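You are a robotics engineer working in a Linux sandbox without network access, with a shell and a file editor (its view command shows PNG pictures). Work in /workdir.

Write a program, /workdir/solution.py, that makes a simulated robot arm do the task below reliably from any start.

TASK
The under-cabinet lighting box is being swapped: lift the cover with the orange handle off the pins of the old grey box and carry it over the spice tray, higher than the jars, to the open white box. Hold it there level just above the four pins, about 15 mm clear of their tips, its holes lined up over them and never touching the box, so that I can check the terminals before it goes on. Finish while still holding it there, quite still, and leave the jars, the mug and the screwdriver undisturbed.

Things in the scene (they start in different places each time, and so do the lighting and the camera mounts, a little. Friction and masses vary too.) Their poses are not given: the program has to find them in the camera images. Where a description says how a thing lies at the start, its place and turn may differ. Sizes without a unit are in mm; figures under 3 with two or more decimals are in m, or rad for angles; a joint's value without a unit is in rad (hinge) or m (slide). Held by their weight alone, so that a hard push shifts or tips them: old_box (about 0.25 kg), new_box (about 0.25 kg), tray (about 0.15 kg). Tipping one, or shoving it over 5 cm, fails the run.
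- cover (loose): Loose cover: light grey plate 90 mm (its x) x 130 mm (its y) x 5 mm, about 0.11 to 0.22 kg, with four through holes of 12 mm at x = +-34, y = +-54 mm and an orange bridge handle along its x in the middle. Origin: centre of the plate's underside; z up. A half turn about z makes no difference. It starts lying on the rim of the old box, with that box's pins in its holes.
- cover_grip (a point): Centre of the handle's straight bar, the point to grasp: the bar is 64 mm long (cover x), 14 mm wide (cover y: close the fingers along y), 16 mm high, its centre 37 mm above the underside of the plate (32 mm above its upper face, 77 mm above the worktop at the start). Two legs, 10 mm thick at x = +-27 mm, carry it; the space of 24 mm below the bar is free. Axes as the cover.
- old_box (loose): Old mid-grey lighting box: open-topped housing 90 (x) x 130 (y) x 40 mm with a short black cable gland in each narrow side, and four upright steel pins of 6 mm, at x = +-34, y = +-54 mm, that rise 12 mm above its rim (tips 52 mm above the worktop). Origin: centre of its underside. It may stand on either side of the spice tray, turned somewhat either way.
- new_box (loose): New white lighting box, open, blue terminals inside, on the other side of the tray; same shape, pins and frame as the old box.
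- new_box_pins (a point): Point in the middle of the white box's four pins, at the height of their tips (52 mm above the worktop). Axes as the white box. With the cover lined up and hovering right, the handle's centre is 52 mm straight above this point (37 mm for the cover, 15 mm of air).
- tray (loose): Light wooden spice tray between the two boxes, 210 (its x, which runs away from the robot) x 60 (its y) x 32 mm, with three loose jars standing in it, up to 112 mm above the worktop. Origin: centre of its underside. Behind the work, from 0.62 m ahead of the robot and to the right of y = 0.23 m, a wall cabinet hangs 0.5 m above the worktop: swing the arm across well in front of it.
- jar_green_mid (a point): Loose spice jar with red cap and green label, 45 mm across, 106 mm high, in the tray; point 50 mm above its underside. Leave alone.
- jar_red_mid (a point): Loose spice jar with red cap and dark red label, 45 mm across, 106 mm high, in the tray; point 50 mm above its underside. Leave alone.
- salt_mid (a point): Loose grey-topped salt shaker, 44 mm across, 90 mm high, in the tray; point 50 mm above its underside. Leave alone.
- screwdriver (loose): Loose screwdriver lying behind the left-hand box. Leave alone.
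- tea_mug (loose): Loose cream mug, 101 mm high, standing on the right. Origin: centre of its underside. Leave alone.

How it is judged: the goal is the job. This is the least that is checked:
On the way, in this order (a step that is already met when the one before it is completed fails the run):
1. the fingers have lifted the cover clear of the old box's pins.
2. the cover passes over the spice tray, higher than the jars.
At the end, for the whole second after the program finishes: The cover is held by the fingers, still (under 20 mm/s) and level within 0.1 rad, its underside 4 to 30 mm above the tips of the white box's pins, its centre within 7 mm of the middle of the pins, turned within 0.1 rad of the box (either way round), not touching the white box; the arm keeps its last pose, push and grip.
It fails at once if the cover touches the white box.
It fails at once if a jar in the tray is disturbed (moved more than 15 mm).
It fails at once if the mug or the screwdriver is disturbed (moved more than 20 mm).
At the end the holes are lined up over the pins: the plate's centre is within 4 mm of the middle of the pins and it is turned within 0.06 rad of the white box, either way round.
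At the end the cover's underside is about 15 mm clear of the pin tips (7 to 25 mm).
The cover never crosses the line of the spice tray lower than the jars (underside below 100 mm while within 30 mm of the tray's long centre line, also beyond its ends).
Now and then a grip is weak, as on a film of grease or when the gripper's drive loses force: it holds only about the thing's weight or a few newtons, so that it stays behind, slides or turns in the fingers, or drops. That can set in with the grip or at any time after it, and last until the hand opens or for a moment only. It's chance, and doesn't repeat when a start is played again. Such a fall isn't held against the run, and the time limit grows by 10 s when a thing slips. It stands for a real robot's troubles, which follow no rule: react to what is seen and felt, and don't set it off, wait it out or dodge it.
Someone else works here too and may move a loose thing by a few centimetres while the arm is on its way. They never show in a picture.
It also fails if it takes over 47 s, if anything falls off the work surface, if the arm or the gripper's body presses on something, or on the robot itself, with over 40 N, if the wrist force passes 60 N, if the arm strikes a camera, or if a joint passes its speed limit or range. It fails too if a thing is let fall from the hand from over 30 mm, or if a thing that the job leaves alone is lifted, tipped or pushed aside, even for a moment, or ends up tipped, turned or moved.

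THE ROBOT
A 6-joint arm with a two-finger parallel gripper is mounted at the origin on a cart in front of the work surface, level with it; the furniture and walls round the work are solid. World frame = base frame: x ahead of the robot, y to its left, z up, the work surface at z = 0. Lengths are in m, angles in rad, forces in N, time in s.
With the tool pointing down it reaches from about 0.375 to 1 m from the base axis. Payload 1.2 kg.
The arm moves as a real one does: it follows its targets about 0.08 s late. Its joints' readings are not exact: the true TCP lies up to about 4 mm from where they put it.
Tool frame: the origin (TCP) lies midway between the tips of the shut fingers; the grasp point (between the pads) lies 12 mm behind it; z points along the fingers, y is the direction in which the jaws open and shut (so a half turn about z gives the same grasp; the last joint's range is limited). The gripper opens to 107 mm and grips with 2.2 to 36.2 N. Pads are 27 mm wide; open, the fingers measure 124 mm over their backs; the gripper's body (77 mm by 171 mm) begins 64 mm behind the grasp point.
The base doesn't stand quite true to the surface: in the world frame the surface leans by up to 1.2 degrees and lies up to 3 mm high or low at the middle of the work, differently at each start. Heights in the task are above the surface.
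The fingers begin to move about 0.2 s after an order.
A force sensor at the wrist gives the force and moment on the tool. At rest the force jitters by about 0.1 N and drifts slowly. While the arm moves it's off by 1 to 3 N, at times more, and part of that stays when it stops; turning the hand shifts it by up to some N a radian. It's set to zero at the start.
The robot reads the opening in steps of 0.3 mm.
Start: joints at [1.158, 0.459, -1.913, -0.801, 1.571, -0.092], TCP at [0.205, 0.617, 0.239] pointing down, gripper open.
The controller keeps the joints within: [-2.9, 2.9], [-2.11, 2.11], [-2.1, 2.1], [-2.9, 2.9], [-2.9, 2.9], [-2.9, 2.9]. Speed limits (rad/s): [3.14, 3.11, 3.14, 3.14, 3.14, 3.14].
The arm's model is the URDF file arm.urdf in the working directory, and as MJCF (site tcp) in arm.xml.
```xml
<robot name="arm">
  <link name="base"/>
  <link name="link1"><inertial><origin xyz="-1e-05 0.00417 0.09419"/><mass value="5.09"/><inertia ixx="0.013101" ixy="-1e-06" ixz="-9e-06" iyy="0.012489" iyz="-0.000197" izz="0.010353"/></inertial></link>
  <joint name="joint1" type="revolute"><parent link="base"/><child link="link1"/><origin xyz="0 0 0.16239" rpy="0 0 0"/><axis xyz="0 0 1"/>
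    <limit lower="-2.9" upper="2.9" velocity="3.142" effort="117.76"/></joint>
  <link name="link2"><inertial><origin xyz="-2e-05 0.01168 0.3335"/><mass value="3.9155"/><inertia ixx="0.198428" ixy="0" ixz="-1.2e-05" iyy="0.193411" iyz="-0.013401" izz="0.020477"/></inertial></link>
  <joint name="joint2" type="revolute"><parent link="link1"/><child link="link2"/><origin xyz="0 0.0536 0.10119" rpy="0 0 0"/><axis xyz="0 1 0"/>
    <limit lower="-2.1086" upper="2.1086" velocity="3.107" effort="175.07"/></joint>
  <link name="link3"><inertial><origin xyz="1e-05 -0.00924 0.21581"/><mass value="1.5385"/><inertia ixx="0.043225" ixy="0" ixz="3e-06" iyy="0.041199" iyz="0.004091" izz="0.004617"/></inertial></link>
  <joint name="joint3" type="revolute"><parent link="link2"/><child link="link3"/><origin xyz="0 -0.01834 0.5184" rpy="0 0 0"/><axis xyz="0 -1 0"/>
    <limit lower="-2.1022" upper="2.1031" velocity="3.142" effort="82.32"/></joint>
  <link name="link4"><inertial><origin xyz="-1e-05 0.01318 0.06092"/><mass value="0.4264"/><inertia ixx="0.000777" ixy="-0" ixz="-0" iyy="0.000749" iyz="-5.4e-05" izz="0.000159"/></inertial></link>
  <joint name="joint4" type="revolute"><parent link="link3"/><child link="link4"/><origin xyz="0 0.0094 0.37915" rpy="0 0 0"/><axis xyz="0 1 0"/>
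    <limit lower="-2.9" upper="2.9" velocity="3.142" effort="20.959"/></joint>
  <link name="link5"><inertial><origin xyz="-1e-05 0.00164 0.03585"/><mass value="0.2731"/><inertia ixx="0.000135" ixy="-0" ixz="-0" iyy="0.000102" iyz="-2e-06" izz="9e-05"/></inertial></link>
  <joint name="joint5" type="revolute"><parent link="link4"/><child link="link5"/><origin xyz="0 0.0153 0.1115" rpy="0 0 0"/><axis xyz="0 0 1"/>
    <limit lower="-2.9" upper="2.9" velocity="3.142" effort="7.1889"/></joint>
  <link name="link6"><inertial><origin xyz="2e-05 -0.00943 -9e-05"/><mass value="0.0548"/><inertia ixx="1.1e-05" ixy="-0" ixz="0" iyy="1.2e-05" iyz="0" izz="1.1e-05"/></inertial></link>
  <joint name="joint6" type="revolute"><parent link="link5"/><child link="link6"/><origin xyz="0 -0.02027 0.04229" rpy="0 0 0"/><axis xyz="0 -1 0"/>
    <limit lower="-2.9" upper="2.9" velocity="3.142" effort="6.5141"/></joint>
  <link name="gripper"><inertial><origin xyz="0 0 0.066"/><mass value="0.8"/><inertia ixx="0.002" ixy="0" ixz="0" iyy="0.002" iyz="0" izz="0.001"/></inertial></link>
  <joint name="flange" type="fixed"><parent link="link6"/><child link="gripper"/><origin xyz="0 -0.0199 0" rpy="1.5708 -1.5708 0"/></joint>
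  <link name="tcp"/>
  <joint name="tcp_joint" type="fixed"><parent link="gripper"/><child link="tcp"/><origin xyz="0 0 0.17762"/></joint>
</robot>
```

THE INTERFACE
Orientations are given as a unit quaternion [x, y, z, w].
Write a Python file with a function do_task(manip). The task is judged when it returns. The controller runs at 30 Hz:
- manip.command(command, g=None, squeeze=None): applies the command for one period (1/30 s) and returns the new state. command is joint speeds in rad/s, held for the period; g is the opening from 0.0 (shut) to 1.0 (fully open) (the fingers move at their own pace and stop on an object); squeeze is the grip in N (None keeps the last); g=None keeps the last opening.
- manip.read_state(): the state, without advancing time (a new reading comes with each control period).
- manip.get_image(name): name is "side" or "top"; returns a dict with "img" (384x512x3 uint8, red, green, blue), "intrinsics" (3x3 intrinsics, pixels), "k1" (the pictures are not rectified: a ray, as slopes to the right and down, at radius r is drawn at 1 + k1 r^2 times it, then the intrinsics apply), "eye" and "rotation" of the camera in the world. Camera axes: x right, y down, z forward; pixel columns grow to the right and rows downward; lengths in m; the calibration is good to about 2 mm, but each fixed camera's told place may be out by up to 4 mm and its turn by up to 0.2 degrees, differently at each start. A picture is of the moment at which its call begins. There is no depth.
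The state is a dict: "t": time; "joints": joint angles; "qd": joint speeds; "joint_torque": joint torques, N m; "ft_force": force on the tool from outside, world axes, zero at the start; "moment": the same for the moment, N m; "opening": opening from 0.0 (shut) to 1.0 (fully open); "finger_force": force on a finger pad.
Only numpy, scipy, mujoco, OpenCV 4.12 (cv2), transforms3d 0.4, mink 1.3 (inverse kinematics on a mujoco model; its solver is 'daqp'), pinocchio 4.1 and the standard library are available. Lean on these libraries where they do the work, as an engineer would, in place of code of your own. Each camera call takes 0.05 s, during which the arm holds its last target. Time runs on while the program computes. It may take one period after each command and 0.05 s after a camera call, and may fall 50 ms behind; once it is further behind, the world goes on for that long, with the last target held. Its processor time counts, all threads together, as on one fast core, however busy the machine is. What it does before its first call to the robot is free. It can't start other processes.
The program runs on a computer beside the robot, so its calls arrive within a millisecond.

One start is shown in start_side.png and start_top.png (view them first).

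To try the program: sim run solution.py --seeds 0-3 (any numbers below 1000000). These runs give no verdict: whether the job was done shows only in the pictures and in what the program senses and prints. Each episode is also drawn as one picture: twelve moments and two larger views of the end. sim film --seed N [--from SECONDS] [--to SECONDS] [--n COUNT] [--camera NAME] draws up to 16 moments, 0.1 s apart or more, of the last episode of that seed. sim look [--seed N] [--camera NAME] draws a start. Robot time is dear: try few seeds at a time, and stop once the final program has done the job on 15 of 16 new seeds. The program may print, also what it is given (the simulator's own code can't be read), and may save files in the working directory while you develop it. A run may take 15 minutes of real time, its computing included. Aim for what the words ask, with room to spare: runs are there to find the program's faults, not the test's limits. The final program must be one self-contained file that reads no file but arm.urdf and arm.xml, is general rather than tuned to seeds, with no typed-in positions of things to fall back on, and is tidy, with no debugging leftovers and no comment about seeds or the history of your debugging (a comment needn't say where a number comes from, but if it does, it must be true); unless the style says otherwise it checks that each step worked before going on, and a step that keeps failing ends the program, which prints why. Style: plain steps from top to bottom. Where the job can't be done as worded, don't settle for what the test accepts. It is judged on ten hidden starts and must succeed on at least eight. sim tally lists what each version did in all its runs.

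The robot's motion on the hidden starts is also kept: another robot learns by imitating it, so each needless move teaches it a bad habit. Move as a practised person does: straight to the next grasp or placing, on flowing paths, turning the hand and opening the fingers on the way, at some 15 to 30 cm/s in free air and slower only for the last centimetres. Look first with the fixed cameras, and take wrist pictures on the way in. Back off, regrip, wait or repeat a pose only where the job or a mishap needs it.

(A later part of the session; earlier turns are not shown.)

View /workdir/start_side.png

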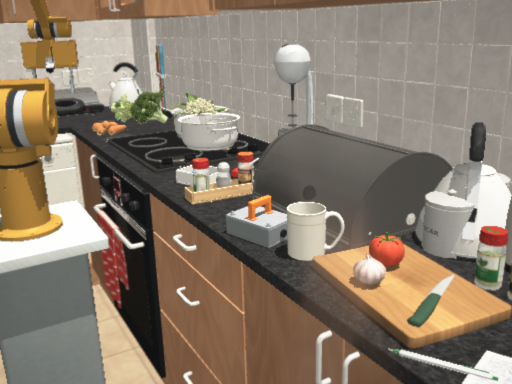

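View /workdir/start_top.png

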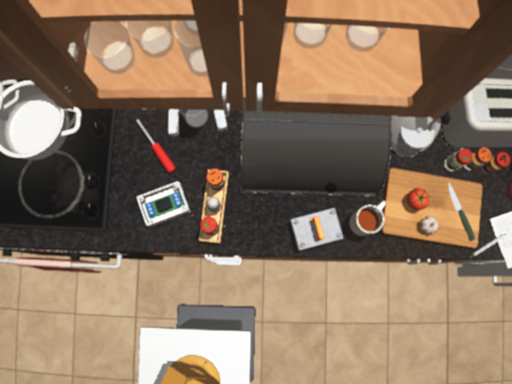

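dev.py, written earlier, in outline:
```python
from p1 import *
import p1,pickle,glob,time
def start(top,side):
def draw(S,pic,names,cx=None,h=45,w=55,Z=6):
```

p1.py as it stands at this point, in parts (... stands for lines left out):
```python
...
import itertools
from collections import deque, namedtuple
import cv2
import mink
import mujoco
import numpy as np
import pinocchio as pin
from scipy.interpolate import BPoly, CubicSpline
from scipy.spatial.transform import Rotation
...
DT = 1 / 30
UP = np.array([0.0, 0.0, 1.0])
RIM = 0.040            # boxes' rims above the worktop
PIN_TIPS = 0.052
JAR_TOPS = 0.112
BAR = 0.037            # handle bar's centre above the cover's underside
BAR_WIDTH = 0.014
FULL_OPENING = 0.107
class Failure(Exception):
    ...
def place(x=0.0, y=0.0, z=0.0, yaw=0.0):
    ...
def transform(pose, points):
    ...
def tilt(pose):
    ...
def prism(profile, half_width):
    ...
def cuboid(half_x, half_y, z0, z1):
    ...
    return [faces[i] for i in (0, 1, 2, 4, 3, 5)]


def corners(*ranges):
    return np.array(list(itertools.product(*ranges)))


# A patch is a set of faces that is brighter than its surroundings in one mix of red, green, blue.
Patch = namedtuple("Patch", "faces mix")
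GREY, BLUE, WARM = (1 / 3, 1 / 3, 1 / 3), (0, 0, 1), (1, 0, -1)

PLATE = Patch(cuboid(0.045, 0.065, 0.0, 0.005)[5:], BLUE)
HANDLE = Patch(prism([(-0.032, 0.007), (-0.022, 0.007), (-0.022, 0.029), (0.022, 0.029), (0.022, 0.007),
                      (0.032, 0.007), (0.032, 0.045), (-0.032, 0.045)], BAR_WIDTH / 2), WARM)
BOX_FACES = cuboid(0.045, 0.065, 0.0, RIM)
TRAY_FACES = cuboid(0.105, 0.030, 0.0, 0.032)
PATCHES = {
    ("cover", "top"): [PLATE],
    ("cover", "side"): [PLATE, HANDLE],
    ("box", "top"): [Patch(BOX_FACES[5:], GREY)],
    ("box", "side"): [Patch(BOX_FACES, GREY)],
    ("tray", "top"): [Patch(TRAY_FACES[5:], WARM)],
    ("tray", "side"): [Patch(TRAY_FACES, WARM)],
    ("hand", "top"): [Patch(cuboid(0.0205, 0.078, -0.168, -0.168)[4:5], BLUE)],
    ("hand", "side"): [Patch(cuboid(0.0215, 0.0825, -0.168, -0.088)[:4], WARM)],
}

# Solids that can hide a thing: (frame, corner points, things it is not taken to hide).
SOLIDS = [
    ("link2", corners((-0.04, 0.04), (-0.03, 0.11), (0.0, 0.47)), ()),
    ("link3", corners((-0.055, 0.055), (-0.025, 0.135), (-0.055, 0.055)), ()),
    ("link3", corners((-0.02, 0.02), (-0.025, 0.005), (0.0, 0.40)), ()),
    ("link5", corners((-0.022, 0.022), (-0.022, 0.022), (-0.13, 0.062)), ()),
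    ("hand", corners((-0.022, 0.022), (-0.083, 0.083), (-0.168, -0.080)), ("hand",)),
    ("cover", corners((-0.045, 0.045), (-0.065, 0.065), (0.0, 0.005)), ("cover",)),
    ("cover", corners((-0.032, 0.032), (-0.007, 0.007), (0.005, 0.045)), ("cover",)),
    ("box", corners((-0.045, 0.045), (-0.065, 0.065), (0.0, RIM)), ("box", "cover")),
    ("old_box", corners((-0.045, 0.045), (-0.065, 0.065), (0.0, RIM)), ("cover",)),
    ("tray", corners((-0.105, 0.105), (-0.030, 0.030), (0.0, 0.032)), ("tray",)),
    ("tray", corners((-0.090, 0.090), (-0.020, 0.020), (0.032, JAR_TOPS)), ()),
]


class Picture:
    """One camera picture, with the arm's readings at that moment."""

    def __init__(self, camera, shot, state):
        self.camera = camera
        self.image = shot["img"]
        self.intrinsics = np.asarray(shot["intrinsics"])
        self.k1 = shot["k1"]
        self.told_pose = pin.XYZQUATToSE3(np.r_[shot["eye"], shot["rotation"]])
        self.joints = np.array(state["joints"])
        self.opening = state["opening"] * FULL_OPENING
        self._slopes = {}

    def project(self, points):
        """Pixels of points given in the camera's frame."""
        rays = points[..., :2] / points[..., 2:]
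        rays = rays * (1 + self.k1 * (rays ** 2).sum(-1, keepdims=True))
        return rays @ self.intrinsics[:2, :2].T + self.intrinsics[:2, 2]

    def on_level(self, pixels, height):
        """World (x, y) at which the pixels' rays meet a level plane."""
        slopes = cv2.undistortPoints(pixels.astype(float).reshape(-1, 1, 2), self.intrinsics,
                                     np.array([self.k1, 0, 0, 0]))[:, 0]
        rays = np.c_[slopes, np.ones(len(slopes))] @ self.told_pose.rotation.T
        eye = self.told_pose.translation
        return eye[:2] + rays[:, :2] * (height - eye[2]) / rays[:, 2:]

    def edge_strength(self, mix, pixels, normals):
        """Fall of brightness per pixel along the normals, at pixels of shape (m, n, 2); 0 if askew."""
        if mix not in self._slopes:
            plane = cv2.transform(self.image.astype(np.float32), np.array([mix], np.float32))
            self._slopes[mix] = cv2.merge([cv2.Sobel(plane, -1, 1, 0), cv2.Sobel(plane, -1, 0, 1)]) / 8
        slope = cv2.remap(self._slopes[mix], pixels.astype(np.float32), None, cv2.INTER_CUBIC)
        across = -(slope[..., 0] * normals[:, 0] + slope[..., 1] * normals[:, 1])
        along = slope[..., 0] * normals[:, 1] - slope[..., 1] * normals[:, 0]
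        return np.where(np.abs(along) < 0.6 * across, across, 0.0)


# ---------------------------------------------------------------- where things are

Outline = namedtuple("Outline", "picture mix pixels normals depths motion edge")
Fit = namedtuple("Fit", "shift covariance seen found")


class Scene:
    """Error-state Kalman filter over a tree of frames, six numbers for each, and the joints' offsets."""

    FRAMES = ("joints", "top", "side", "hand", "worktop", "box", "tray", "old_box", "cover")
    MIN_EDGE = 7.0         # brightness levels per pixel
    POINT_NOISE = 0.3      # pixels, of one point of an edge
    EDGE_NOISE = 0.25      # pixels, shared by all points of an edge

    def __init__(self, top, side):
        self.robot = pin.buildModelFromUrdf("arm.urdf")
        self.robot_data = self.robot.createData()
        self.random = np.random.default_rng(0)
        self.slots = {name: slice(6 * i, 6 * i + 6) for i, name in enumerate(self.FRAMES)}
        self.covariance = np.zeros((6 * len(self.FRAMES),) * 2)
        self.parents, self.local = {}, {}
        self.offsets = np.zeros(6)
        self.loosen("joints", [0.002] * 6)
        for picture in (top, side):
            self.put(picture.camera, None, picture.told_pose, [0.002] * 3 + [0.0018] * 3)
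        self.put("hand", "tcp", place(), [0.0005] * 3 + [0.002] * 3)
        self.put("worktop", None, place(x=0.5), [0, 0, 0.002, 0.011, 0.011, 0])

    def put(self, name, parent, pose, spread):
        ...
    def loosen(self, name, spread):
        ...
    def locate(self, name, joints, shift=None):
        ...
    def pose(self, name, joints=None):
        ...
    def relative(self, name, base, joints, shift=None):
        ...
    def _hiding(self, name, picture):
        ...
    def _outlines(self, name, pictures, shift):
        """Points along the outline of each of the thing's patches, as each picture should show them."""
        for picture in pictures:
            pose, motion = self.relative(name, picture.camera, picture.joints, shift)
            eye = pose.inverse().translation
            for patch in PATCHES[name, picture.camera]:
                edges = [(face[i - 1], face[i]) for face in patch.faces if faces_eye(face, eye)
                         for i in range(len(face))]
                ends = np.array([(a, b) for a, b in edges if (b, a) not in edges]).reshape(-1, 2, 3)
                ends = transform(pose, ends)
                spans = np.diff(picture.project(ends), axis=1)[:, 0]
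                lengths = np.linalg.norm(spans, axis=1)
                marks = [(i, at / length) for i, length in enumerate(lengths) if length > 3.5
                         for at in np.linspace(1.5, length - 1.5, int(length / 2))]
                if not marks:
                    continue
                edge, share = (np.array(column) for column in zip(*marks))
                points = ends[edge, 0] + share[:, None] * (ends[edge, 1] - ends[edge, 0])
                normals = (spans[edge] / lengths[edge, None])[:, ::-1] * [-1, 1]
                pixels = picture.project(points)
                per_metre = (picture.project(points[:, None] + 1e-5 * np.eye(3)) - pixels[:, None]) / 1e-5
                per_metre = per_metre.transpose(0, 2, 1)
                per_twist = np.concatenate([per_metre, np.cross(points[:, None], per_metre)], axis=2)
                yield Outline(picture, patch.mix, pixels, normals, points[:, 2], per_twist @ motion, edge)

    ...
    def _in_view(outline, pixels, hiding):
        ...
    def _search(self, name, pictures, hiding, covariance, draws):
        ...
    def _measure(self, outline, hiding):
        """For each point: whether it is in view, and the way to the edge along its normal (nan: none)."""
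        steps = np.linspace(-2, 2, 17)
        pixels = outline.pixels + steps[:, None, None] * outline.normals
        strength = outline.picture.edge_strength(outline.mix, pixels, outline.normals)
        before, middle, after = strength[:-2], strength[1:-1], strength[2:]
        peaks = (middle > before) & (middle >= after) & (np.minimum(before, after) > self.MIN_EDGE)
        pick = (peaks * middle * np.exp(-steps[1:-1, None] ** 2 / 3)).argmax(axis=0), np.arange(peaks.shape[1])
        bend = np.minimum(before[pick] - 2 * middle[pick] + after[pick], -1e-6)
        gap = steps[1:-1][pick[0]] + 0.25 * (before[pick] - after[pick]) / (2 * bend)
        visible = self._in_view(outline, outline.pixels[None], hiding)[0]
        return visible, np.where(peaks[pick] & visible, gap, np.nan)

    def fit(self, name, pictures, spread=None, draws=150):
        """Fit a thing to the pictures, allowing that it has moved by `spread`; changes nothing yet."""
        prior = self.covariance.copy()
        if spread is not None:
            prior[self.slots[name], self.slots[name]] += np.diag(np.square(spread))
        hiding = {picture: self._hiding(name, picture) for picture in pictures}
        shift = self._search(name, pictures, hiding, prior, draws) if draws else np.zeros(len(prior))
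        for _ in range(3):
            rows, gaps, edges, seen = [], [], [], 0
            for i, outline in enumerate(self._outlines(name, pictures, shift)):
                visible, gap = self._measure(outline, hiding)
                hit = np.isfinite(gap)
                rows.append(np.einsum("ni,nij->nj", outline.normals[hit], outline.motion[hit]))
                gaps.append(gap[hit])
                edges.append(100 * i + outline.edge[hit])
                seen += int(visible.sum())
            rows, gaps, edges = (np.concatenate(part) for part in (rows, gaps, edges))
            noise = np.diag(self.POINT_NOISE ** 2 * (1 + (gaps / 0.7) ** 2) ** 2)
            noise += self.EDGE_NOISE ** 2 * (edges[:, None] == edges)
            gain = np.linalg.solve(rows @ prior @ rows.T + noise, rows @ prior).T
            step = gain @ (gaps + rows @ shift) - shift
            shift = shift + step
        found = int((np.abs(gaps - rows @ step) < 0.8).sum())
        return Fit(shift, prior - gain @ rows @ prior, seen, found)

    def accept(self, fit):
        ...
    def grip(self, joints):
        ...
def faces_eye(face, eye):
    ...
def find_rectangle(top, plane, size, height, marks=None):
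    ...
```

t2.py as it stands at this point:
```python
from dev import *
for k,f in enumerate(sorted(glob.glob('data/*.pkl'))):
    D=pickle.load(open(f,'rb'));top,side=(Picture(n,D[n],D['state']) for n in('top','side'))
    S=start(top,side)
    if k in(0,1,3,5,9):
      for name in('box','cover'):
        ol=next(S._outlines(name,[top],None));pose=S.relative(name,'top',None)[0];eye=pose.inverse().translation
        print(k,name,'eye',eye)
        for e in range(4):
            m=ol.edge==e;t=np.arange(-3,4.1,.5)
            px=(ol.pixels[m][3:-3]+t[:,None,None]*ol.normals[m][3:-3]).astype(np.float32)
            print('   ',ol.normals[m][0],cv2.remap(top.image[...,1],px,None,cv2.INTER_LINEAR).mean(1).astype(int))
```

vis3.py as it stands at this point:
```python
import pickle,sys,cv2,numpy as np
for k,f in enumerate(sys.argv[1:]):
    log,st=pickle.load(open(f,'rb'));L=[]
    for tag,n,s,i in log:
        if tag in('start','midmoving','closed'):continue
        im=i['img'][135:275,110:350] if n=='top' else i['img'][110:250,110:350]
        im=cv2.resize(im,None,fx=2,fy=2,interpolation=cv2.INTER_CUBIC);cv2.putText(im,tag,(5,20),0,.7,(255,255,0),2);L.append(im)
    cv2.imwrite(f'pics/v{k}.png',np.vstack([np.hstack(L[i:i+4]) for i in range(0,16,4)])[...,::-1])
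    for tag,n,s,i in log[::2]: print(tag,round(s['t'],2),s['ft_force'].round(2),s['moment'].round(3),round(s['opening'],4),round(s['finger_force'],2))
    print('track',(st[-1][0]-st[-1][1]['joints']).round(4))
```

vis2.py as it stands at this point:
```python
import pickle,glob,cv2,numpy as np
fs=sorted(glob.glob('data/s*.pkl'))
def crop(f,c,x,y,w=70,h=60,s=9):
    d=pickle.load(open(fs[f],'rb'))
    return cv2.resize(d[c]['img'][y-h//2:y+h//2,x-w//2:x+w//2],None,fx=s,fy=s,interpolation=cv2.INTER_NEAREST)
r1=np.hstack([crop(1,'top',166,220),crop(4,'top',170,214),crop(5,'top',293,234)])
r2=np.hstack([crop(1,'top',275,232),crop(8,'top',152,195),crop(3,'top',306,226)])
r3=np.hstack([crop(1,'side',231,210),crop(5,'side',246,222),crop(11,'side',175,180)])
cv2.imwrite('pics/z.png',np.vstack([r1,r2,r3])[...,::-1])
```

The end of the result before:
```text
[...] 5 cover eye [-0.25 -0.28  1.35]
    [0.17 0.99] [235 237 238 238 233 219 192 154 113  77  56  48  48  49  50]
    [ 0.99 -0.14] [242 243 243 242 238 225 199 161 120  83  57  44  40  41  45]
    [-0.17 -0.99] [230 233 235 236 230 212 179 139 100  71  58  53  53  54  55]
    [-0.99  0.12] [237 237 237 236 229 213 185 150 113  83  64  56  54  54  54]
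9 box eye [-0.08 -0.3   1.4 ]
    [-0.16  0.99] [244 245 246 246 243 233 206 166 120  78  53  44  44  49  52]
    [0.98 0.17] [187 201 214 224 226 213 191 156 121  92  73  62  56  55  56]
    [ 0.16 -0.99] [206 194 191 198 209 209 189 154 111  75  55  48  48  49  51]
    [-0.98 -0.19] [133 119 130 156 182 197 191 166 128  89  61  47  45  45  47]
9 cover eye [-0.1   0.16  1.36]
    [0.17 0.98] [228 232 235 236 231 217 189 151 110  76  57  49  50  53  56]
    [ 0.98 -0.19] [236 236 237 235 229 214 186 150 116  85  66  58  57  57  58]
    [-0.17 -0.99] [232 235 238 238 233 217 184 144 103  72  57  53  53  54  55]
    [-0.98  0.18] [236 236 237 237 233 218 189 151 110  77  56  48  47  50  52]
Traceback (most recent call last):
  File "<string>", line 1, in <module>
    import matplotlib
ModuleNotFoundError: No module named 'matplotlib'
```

```bash
cd /workdir; python - <<'E'
s=open('p1.py').read()
s=s.replace('''        self.image = shot["img"]
''','''        self.image = shot["img"]
        self.light = cv2.LUT(self.image, (255 * np.linspace(0, 1, 256) ** GAMMA[camera]).astype(np.float32))
''').replace('self.image.astype(np.float32), np','self.light, np')
s=s.replace('class Picture:','GAMMA = {"top": 2.2, "side": 2.2}\n\n\nclass Picture:')
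s=s.replace('MIN_EDGE = 7.0','MIN_EDGE = 4.0')
s=s.replace('(peaks * middle * np.exp','(peaks * np.sqrt(middle) * np.exp')
s=s.replace('''(edges[:, None] == edges)
''','''(edges[:, None] == edges)
            noise += self.BLOOM_NOISE ** 2 * (edges[:, None] // 100 == edges // 100)
''').replace('''

    def __init__(self, top, side)''','''
    BLOOM_NOISE = 0.4      # pixels, by which a whole patch may look swollen or shrunk

    def __init__(self, top, side)''')
open('p1.py','w').write(s)
E
cat > t3.py <<'E'
from dev import *
from collections import defaultdict
for gam in(1.,1.6,2.2):
  p1.GAMMA.update(top=gam,side=gam);R=defaultdict(list);Z=[]
  for k,f in enumerate(sorted(glob.glob('data/*.pkl'))):
    D=pickle.load(open(f,'rb'));top,side=(Picture(n,D[n],D['state']) for n in('top','side'))
    S=start(top,side)
    order=sorted(('cover','box','tray'),key=lambda n:S.pose(n).translation[1])
    for p in(top,side):
        for n in order: S.accept(S.fit(n,[p]))
    Z.append(pin.log6(place(.5).inverse()*S.pose('worktop')).vector[2:5]*1e3)
    for p in(top,side):
        for n in order:
            for j,ol in enumerate(S._outlines(n,[p],None)):
                v,g=S._measure(ol,{p:S._hiding(n,p)})
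                if np.isfinite(g).sum()>10:R[n,p.camera,j].append((np.nanmedian(g),np.nanmedian(abs(g-np.nanmedian(g))),np.isfinite(g).sum()/v.sum()))
  print(gam,np.mean(Z,0),np.std(Z,0))
  for k in sorted(R):print('  ',k,np.mean(R[k],0),np.std(R[k],0)[0].round(2))
E
export OPENBLAS_NUM_THREADS=1; python t3.py
```

```text
1.0 [0.72 4.76 2.79] [0.95 7.62 8.91]
   ('box', 'side', 0) [0.08 0.13 0.94] 0.06
   ('box', 'top', 0) [0.78 0.08 1.  ] 0.1
   ('cover', 'side', 0) [0.23 0.12 0.82] 0.1
   ('cover', 'side', 1) [-0.27  0.19  0.91] 0.2
   ('cover', 'top', 0) [0.48 0.06 1.  ] 0.07
   ('tray', 'side', 0) [0.02 0.1  0.77] 0.09
   ('tray', 'top', 0) [0.72 0.11 1.  ] 0.16
1.6 [0.62 4.71 3.05] [0.87 7.63 8.65]
   ('box', 'side', 0) [0.01 0.14 0.93] 0.06
   ('box', 'top', 0) [0.61 0.08 1.  ] 0.1
   ('cover', 'side', 0) [0.14 0.12 0.82] 0.06
   ('cover', 'side', 1) [-0.26  0.19  0.89] 0.14
   ('cover', 'top', 0) [0.26 0.06 1.  ] 0.07
   ('tray', 'side', 0) [-0.05  0.1   0.76] 0.07
   ('tray', 'top', 0) [0.57 0.12 1.  ] 0.12
2.2 [0.51 4.74 3.33] [0.86 7.55 8.84]
   ('box', 'side', 0) [-0.05  0.15  0.91] 0.07
   ('box', 'top', 0) [0.48 0.08 1.  ] 0.1
   ('cover', 'side', 0) [0.07 0.11 0.82] 0.07
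   ('cover', 'side', 1) [-0.23  0.18  0.87] 0.11
   ('cover', 'top', 0) [0.08 0.07 1.  ] 0.08
   ('tray', 'side', 0) [-0.13  0.1   0.76] 0.07
   ('tray', 'top', 0) [0.42 0.13 0.99] 0.11
```

```bash
cd /workdir; python - <<'E'
s=open('p1.py').read()
s=s.replace('GAMMA = {"top": 2.2, "side": 2.2}\n\n\n','').replace('(255 * np.linspace(0, 1, 256) ** GAMMA[camera]).astype(np.float32)','LINEAR_LIGHT')
s=s.replace('''mix of red, green, blue.
Patch = namedtuple("Patch", "faces mix")''','''mix of red, green, blue;
# it looks `bloom` pixels larger all round than it is.
Patch = namedtuple("Patch", "faces mix bloom", defaults=[0.0])
LINEAR_LIGHT = (255 * np.linspace(0, 1, 256) ** 2.2).astype(np.float32)''')
s=s.replace('BAR_WIDTH / 2), WARM)','BAR_WIDTH / 2), WARM, -0.2)').replace('[5:], GREY)','[5:], GREY, 0.5)').replace('[5:], WARM)','[5:], WARM, 0.4)')
s=s.replace('''                yield Outline(picture, patch.mix, pixels, normals, points[:, 2], per_twist @ motion, edge)''','''                yield Outline(picture, patch.mix, pixels + patch.bloom * normals, normals, points[:, 2],
                              per_twist @ motion, edge)''')
open('p1.py','w').write(s)
E
cat > t4.py <<'E'
from dev import *
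import sys
for k,f in enumerate(sorted(glob.glob('rec/*.pkl'))):
    log,_=pickle.load(open(f,'rb'));P=[(t,Picture(n,i,s)) for t,n,s,i in log];L=[]
    top,side=P[0][1],P[1][1];S=start(top,side)
    order=sorted(('cover','box','tray'),key=lambda n:S.pose(n).translation[1])
    for p in(top,side):
        for n in order: S.accept(S.fit(n,[p]))
    for t,p in P[2:]:
        if t=='closed' and p.camera=='top':S.grip(p.joints)
        if t in('at','closed','midmoving'):continue
        o=[]
        for n in('hand','cover','box'):
            F=S.fit(n,[p]);o.append(f'{n} {F.found}/{F.seen}')
            if n=='hand' or n=='cover' and p.camera=='side':S.accept(F)
        T,M=S.relative('cover','box',p.joints);M=place(*T.translation).inverse().action@M
        print(t,p.camera,o,T.translation*1e3,np.sqrt(np.diag(M@S.covariance@M.T))*1e3)
        c=p.project(transform(S.relative('hand',p.camera,p.joints)[0],np.array([0,0,-.05])))
        if t!='low':L.append(draw(S,p,['hand','cover','box'],c,h=62,w=48,Z=5))
    print(S.offsets*1e3)
    grid(L,4,f'pics/v{k}.png')
E
python t4.py
```

View /workdir/pics/v0.png

View /workdir/pics/v1.png

```text
pre top ['hand 0/2', 'cover 2/4', 'box 60/60'] [-139.54 -283.86   40.  ] [1.28 1.03 0.   0.   0.   4.71]
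pre side ['hand 70/100', 'cover 50/108', 'box 14/15'] [-139.66 -284.11   40.  ] [1.28 1.   0.   0.   0.   4.65]
lift1 top ['hand 0/2', 'cover 2/6', 'box 63/63'] [-139.13 -286.46   72.67] [1.4  1.72 0.5  4.46 9.96 6.  ]
lift1 side ['hand 61/100', 'cover 30/83', 'box 14/15'] [-139.42 -286.35   71.82] [1.37 1.18 0.34 3.87 6.91 5.81]
lift top ['hand 1/3', 'cover 3/8', 'box 54/54'] [-139.19 -285.4   136.82] [1.42 1.21 0.35 3.86 6.9  5.8 ]
lift side ['hand 79/100', 'cover 51/88', 'box 14/15'] [-139.14 -285.62  136.64] [1.41 1.18 0.31 3.43 5.55 5.68]
mid top ['hand 16/22', 'cover 18/24', 'box 12/12'] [ -78.65 -140.58  139.41] [1.08 1.03 0.42 3.42 5.61 5.59]
mid side ['hand 71/88', 'cover 37/84', 'box 14/15'] [ -78.27 -140.94  139.55] [1.05 0.99 0.39 3.17 5.37 5.49]
over top ['hand 20/34', 'cover 17/31', 'box 20/35'] [  0.52  -1.95 132.9 ] [0.95 0.92 0.65 3.33 5.5  5.39]
over side ['hand 64/76', 'cover 40/73', 'box 15/15'] [  0.76  -2.34 132.99] [0.91 0.88 0.61 3.11 5.22 5.34]
low top ['hand 25/33', 'cover 18/29', 'box 3/22'] [ 0.59 -2.7  87.3 ] [0.85 0.82 0.6  3.11 5.22 5.29]
low side ['hand 65/76', 'cover 35/53', 'box 14/15'] [ 0.73 -2.6  87.46] [0.83 0.8  0.59 3.02 5.05 5.25]
end top ['hand 27/35', 'cover 23/28', 'box 2/18'] [ 0.77 -2.79 63.51] [0.8  0.77 0.58 3.02 5.04 5.22]
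end side ['hand 59/75', 'cover 16/20', 'box 14/15'] [ 0.87 -2.85 63.57] [0.8  0.76 0.58 2.98 5.01 5.2 ]
[-3.39  0.44  0.14  1.35 -0.11 -0.14]
pre top ['hand 26/31', 'cover 33/37', 'box 74/74'] [ 24.8  308.63  40.  ] [1.1  0.92 0.   0.   0.   4.35]
pre side ['hand 57/83', 'cover 17/24', 'box 67/76'] [ 24.61 309.45  40.  ] [1.08 0.87 0.   0.   0.   4.32]
lift1 top ['hand 27/31', 'cover 24/29', 'box 74/74'] [ 23.67 310.21  72.64] [1.2  0.95 0.5  6.81 8.77 5.21]
lift1 side ['hand 57/83', 'cover 25/45', 'box 67/76'] [ 22.78 310.26  72.26] [1.09 0.9  0.4  5.85 7.12 5.14]
lift top ['hand 27/32', 'cover 15/33', 'box 74/74'] [ 21.49 309.73 137.29] [1.15 0.88 0.41 5.84 7.12 4.97]
lift side ['hand 60/83', 'cover 39/77', 'box 67/76'] [ 21.53 309.71 137.17] [1.11 0.86 0.37 5.2  6.14 4.91]
mid top ['hand 28/30', 'cover 12/18', 'box 74/74'] [  8.   155.39 140.63] [0.9  0.81 0.43 4.27 6.74 4.68]
mid side ['hand 66/84', 'cover 32/82', 'box 69/76'] [  7.85 155.53 140.43] [0.82 0.79 0.39 4.02 6.08 4.62]
over top ['hand 14/20', 'cover 0/0', 'box 0/0'] [ -5.82   0.49 134.48] [0.79 0.79 0.61 3.51 6.4  4.6 ]
over side ['hand 51/82', 'cover 38/86', 'box 56/76'] [ -5.84   0.77 134.46] [0.7  0.76 0.55 3.37 5.79 4.54]
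low top ['hand 1/5', 'cover 0/0', 'box 0/0'] [-5.16  0.97 88.85] [0.61 0.77 0.54 3.36 5.79 4.54]
low side ['hand 42/81', 'cover 30/82', 'box 53/67'] [-5.08  1.02 89.  ] [0.58 0.75 0.52 3.29 5.55 4.5 ]
end top ['hand 0/1', 'cover 0/0', 'box 0/0'] [-4.6   1.03 65.08] [0.54 0.77 0.52 3.29 5.55 4.5 ]
end side ['hand 46/82', 'cover 30/83', 'box 48/55'] [-4.61  1.12 65.16] [0.53 0.76 0.51 3.23 5.42 4.47]
[-3.18 -2.08  0.72  1.69 -0.18  1.48]
```

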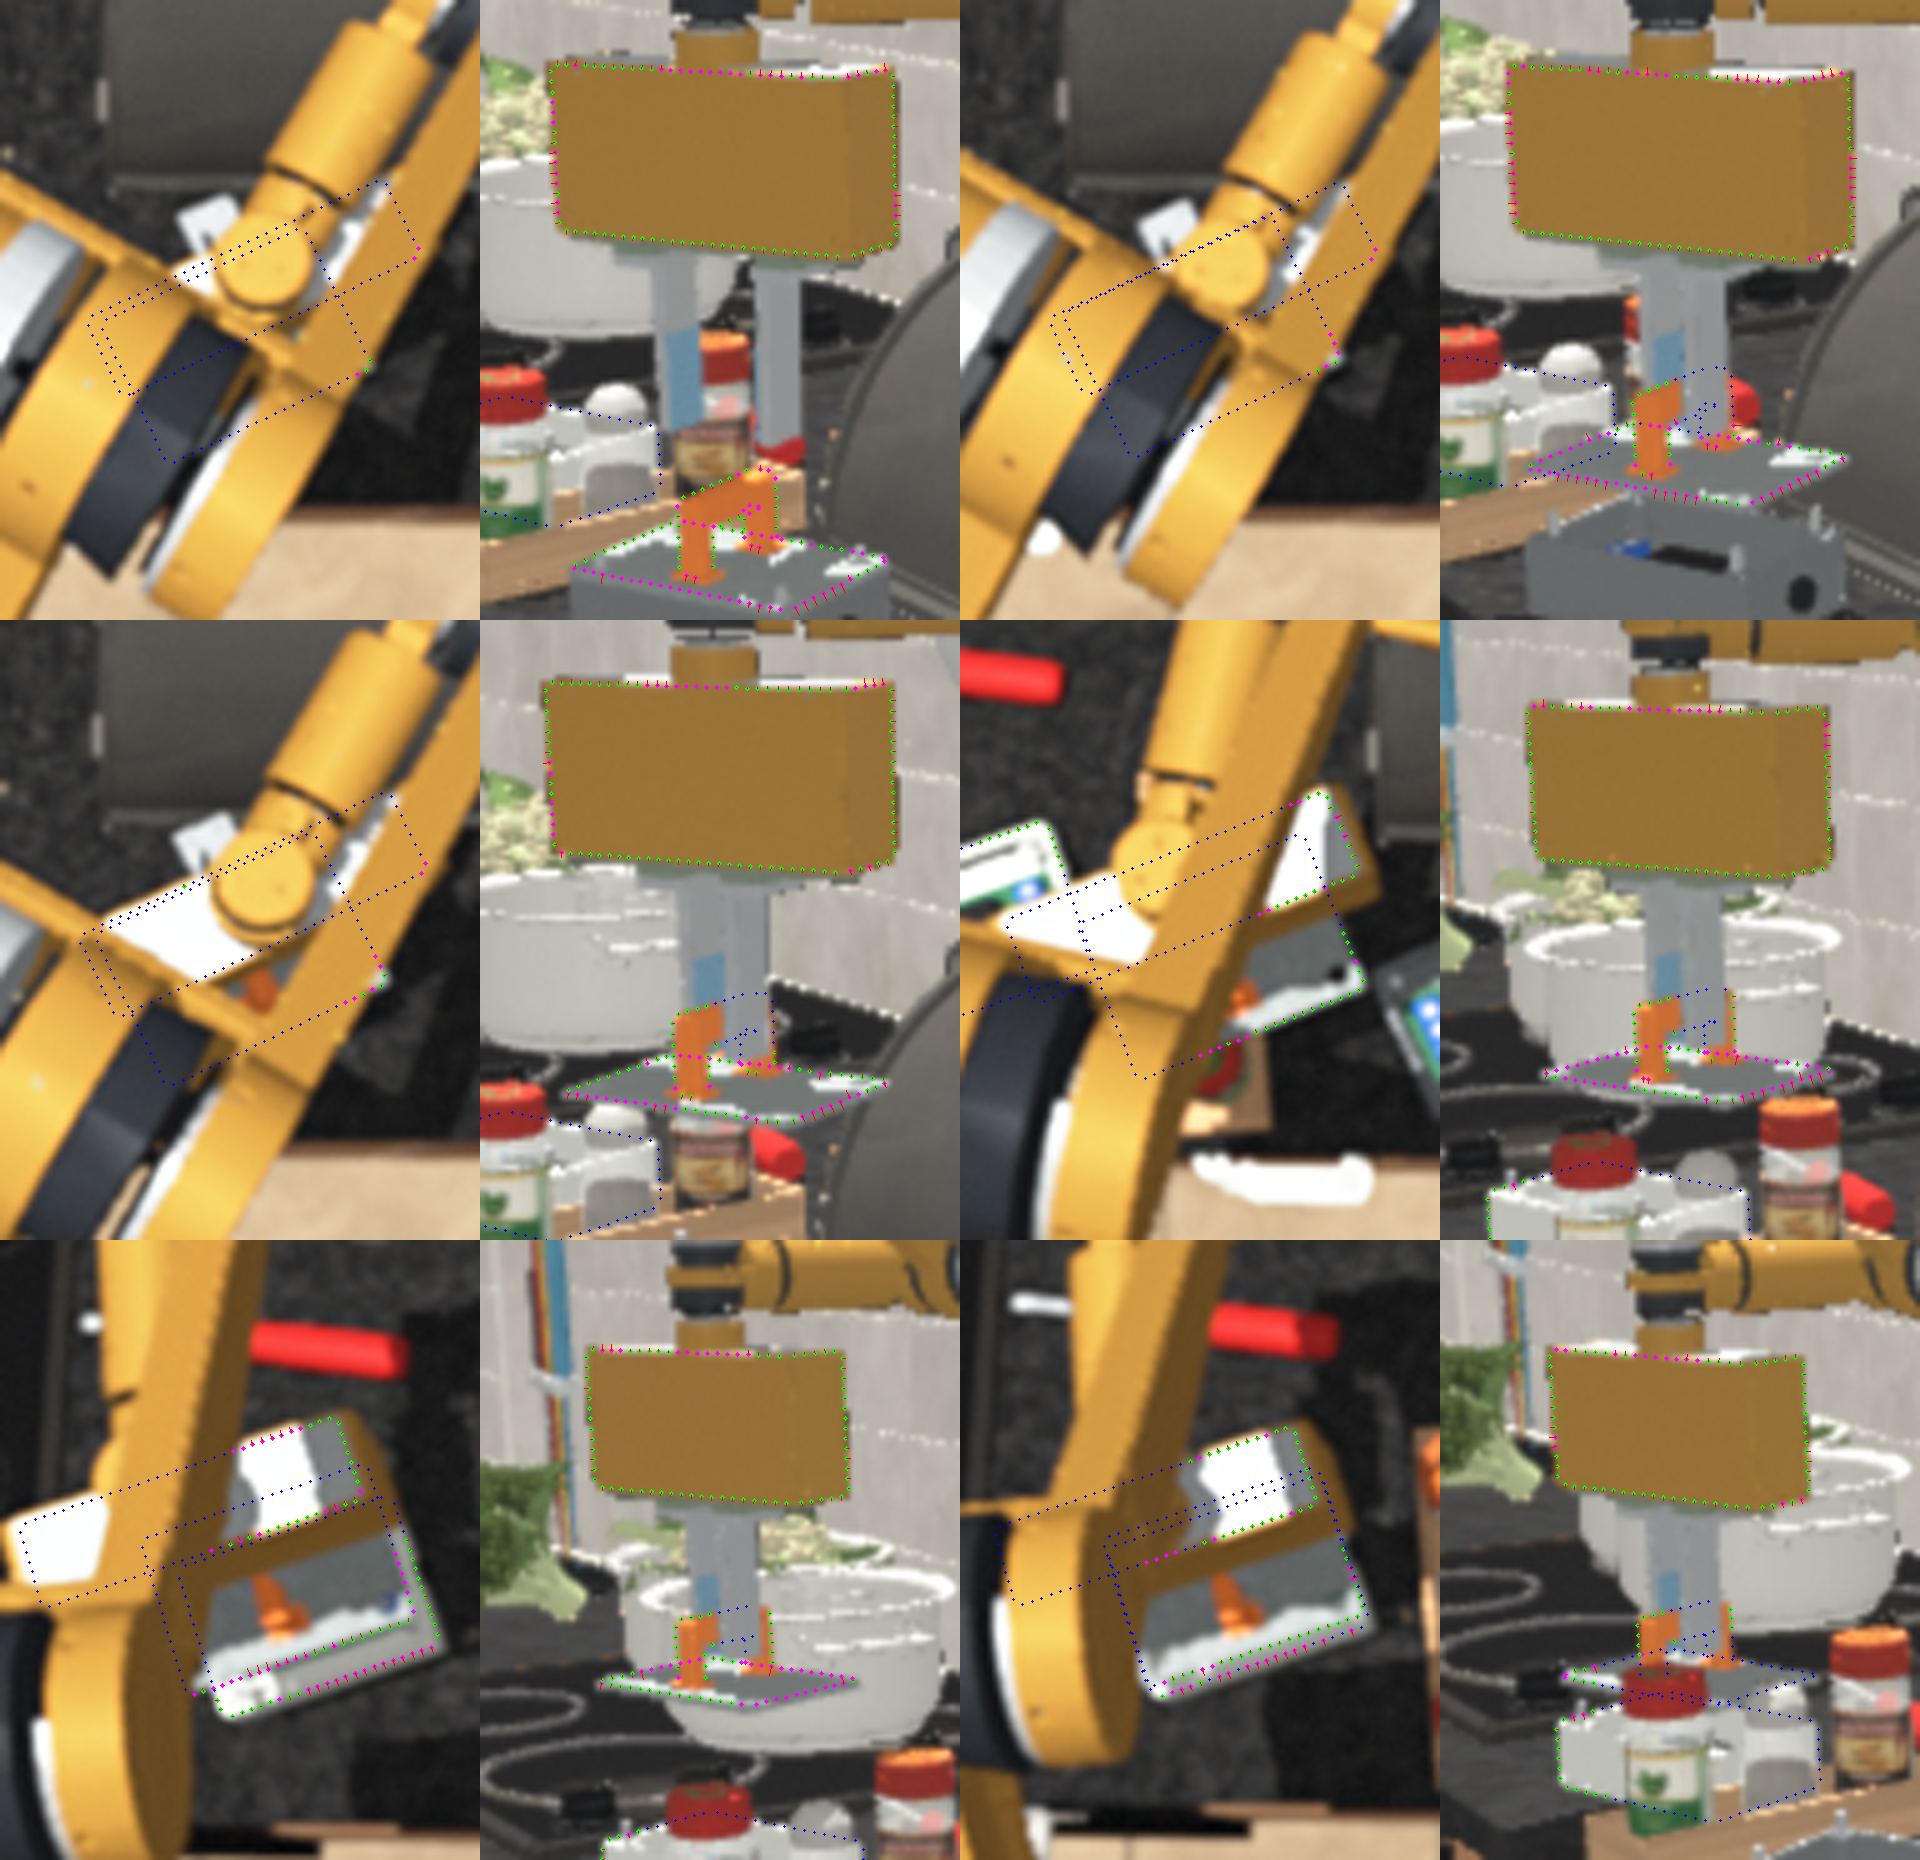

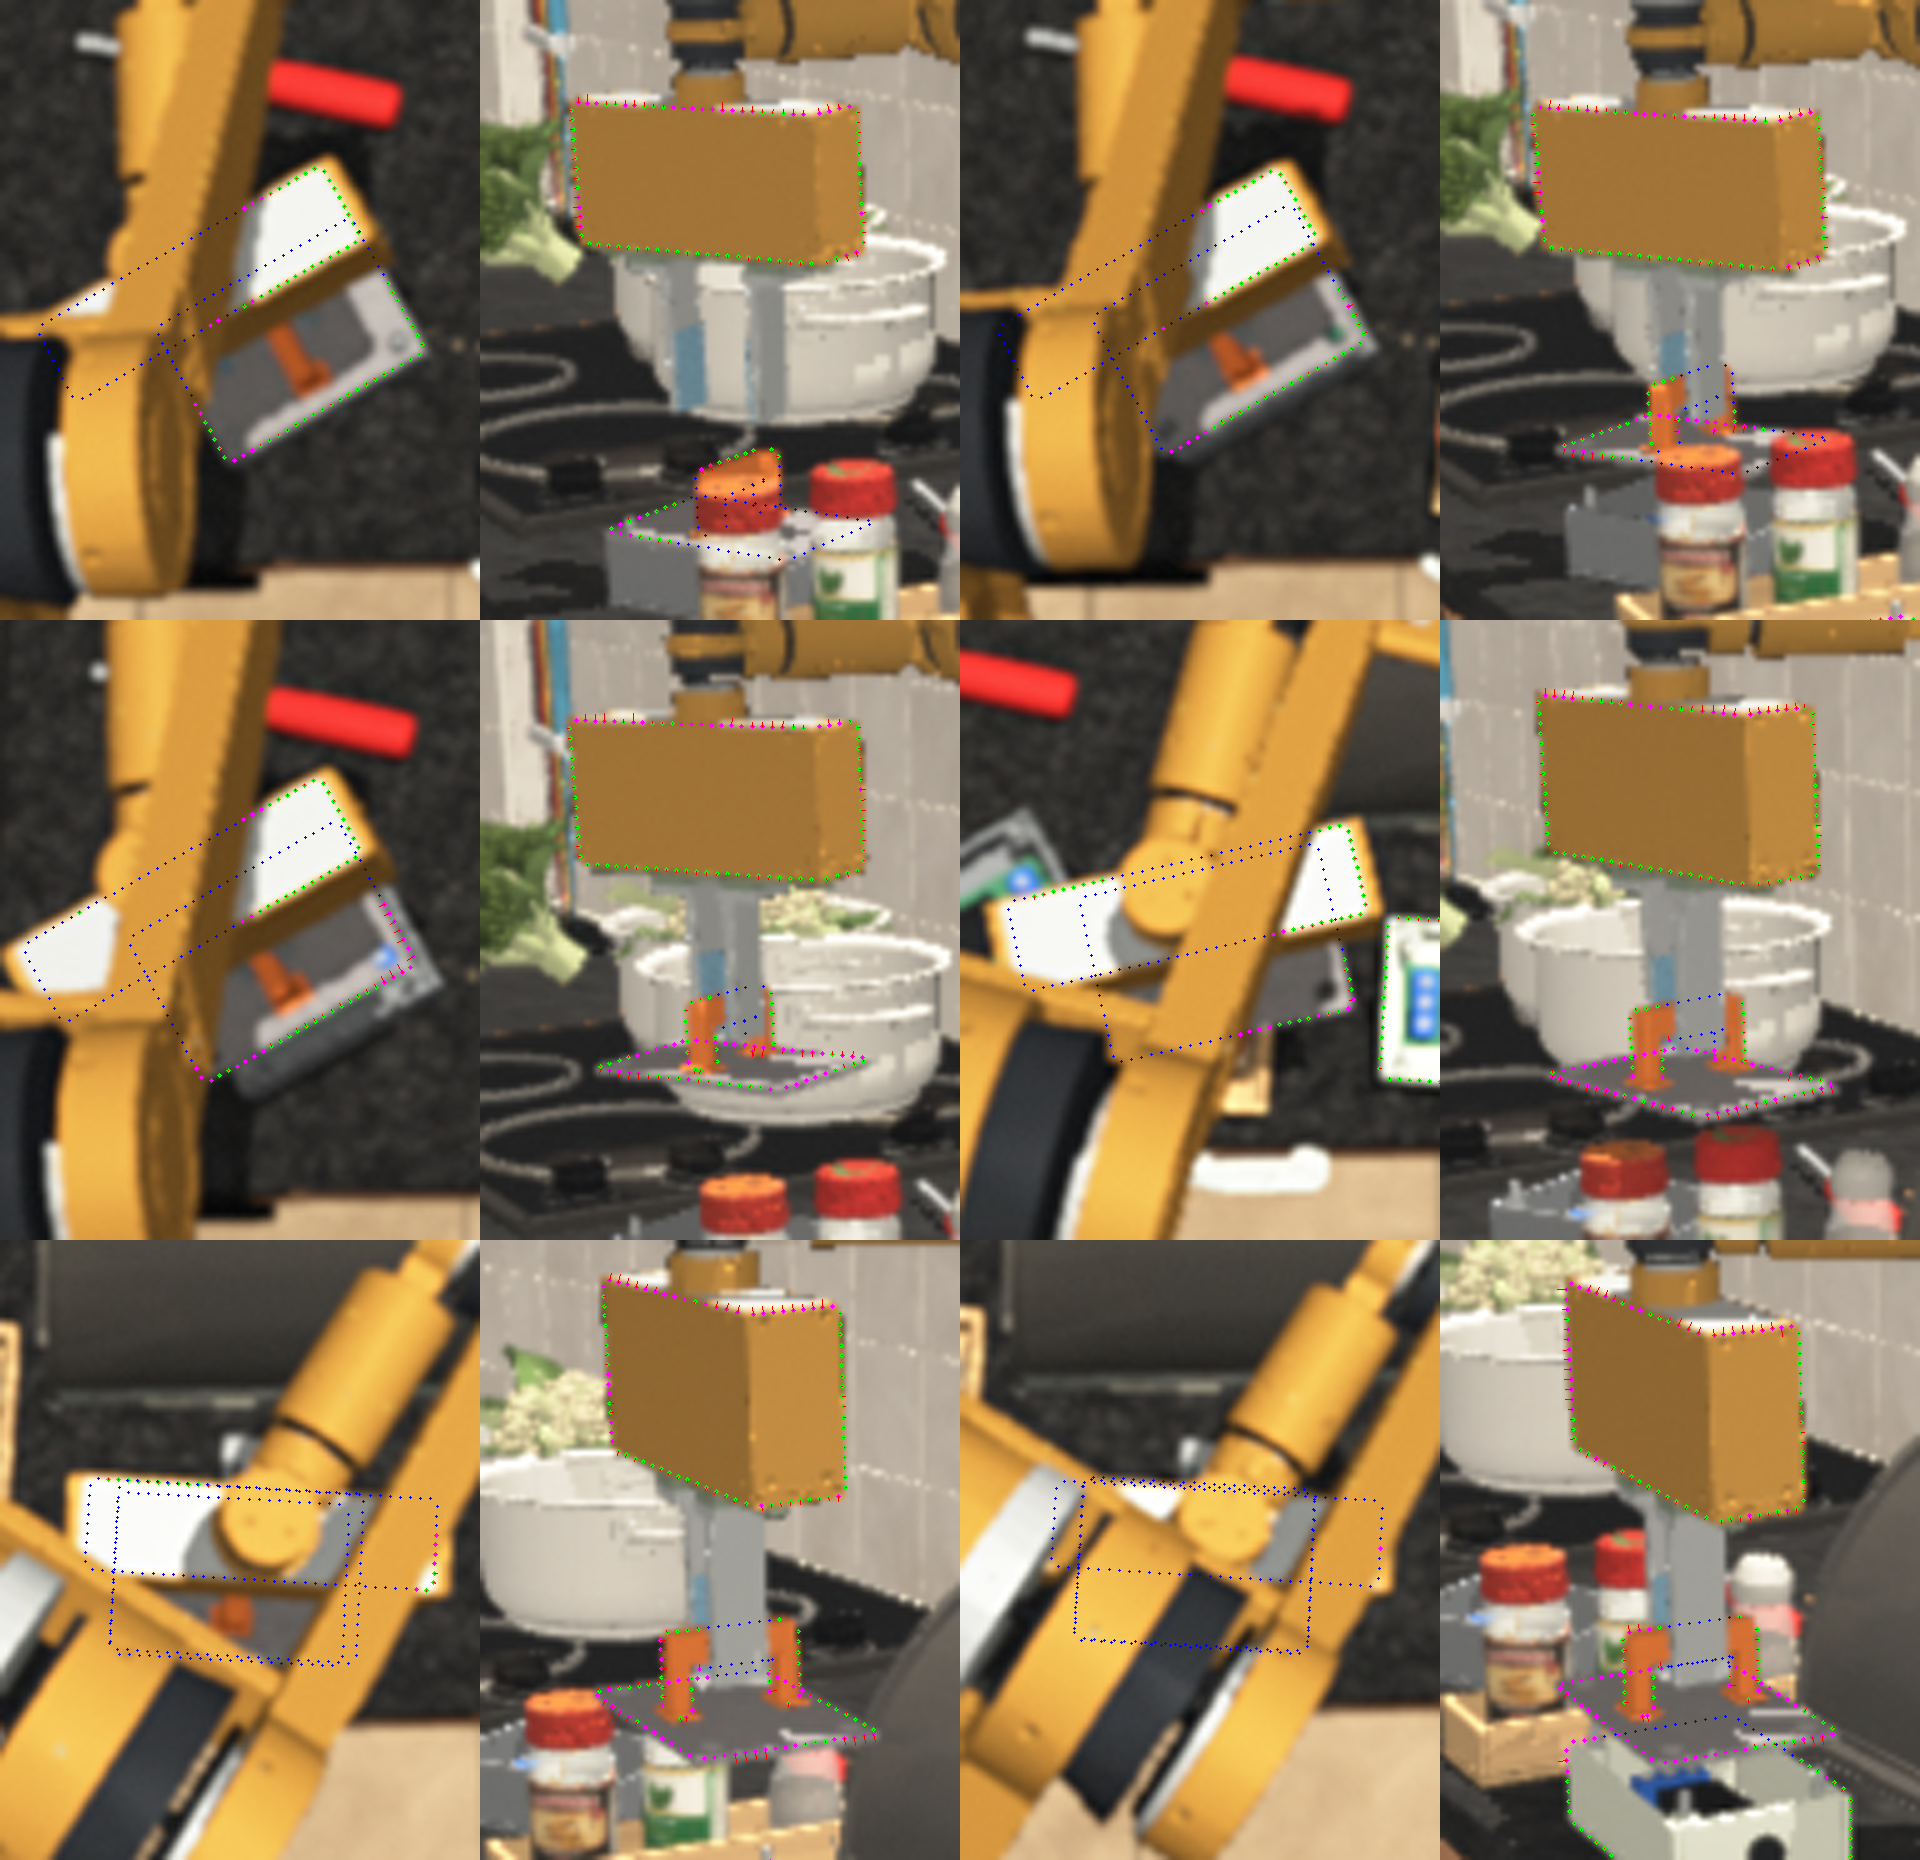

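```bash
cd /workdir; python - <<'E'
s=open('p1.py').read()
a=s.index('    ("link2", corners');b=s.index('    ("hand", corners((-0.022')
s=s[:a]+'''    ("link2", corners((-0.025, 0.025), (-0.02, 0.02), (0.0, 0.47)), ()),
    ("link3", drum(0.048, -0.035, 0.120), ()),
    ("link3", corners((-0.016, 0.016), (-0.035, -0.012), (0.0, 0.40)), ()),
    ("link5", corners((-0.017, 0.017), (-0.017, 0.017), (-0.13, 0.062)), ()),
'''+s[b:]
s=s.replace('''# A patch is''','''def drum(radius, y0, y1):
    return np.array([(radius * np.cos(a), y, radius * np.sin(a))
                     for a in np.linspace(0, 2 * np.pi, 13) for y in (y0, y1)])


# A patch is''')
open('p1.py','w').write(s)
E
cat > t5.py <<'E'
from dev import *
L=[]
for k,f in enumerate(sorted(glob.glob('rec/*.pkl'))):
    log,_=pickle.load(open(f,'rb'));P=[(t,Picture(n,i,s)) for t,n,s,i in log];S=start(P[0][1],P[1][1])
    for t,p in P:
        if p.camera=='top' and t in('lift','mid','over'):
            im=cv2.resize(p.image[100:384,60:380],None,fx=2,fy=2)
            for fr,pts,_ in SOLIDS[:5]:
                h=cv2.convexHull(((p.project(transform(S.relative(fr,'top',p.joints)[0],pts))-[60,100]+.5)*2).astype(np.int32));cv2.polylines(im,[h],True,(0,255,255))
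            L.append(im)
grid(L,3,'pics/z.png')
E
python t5.py
```

View /workdir/pics/z.png

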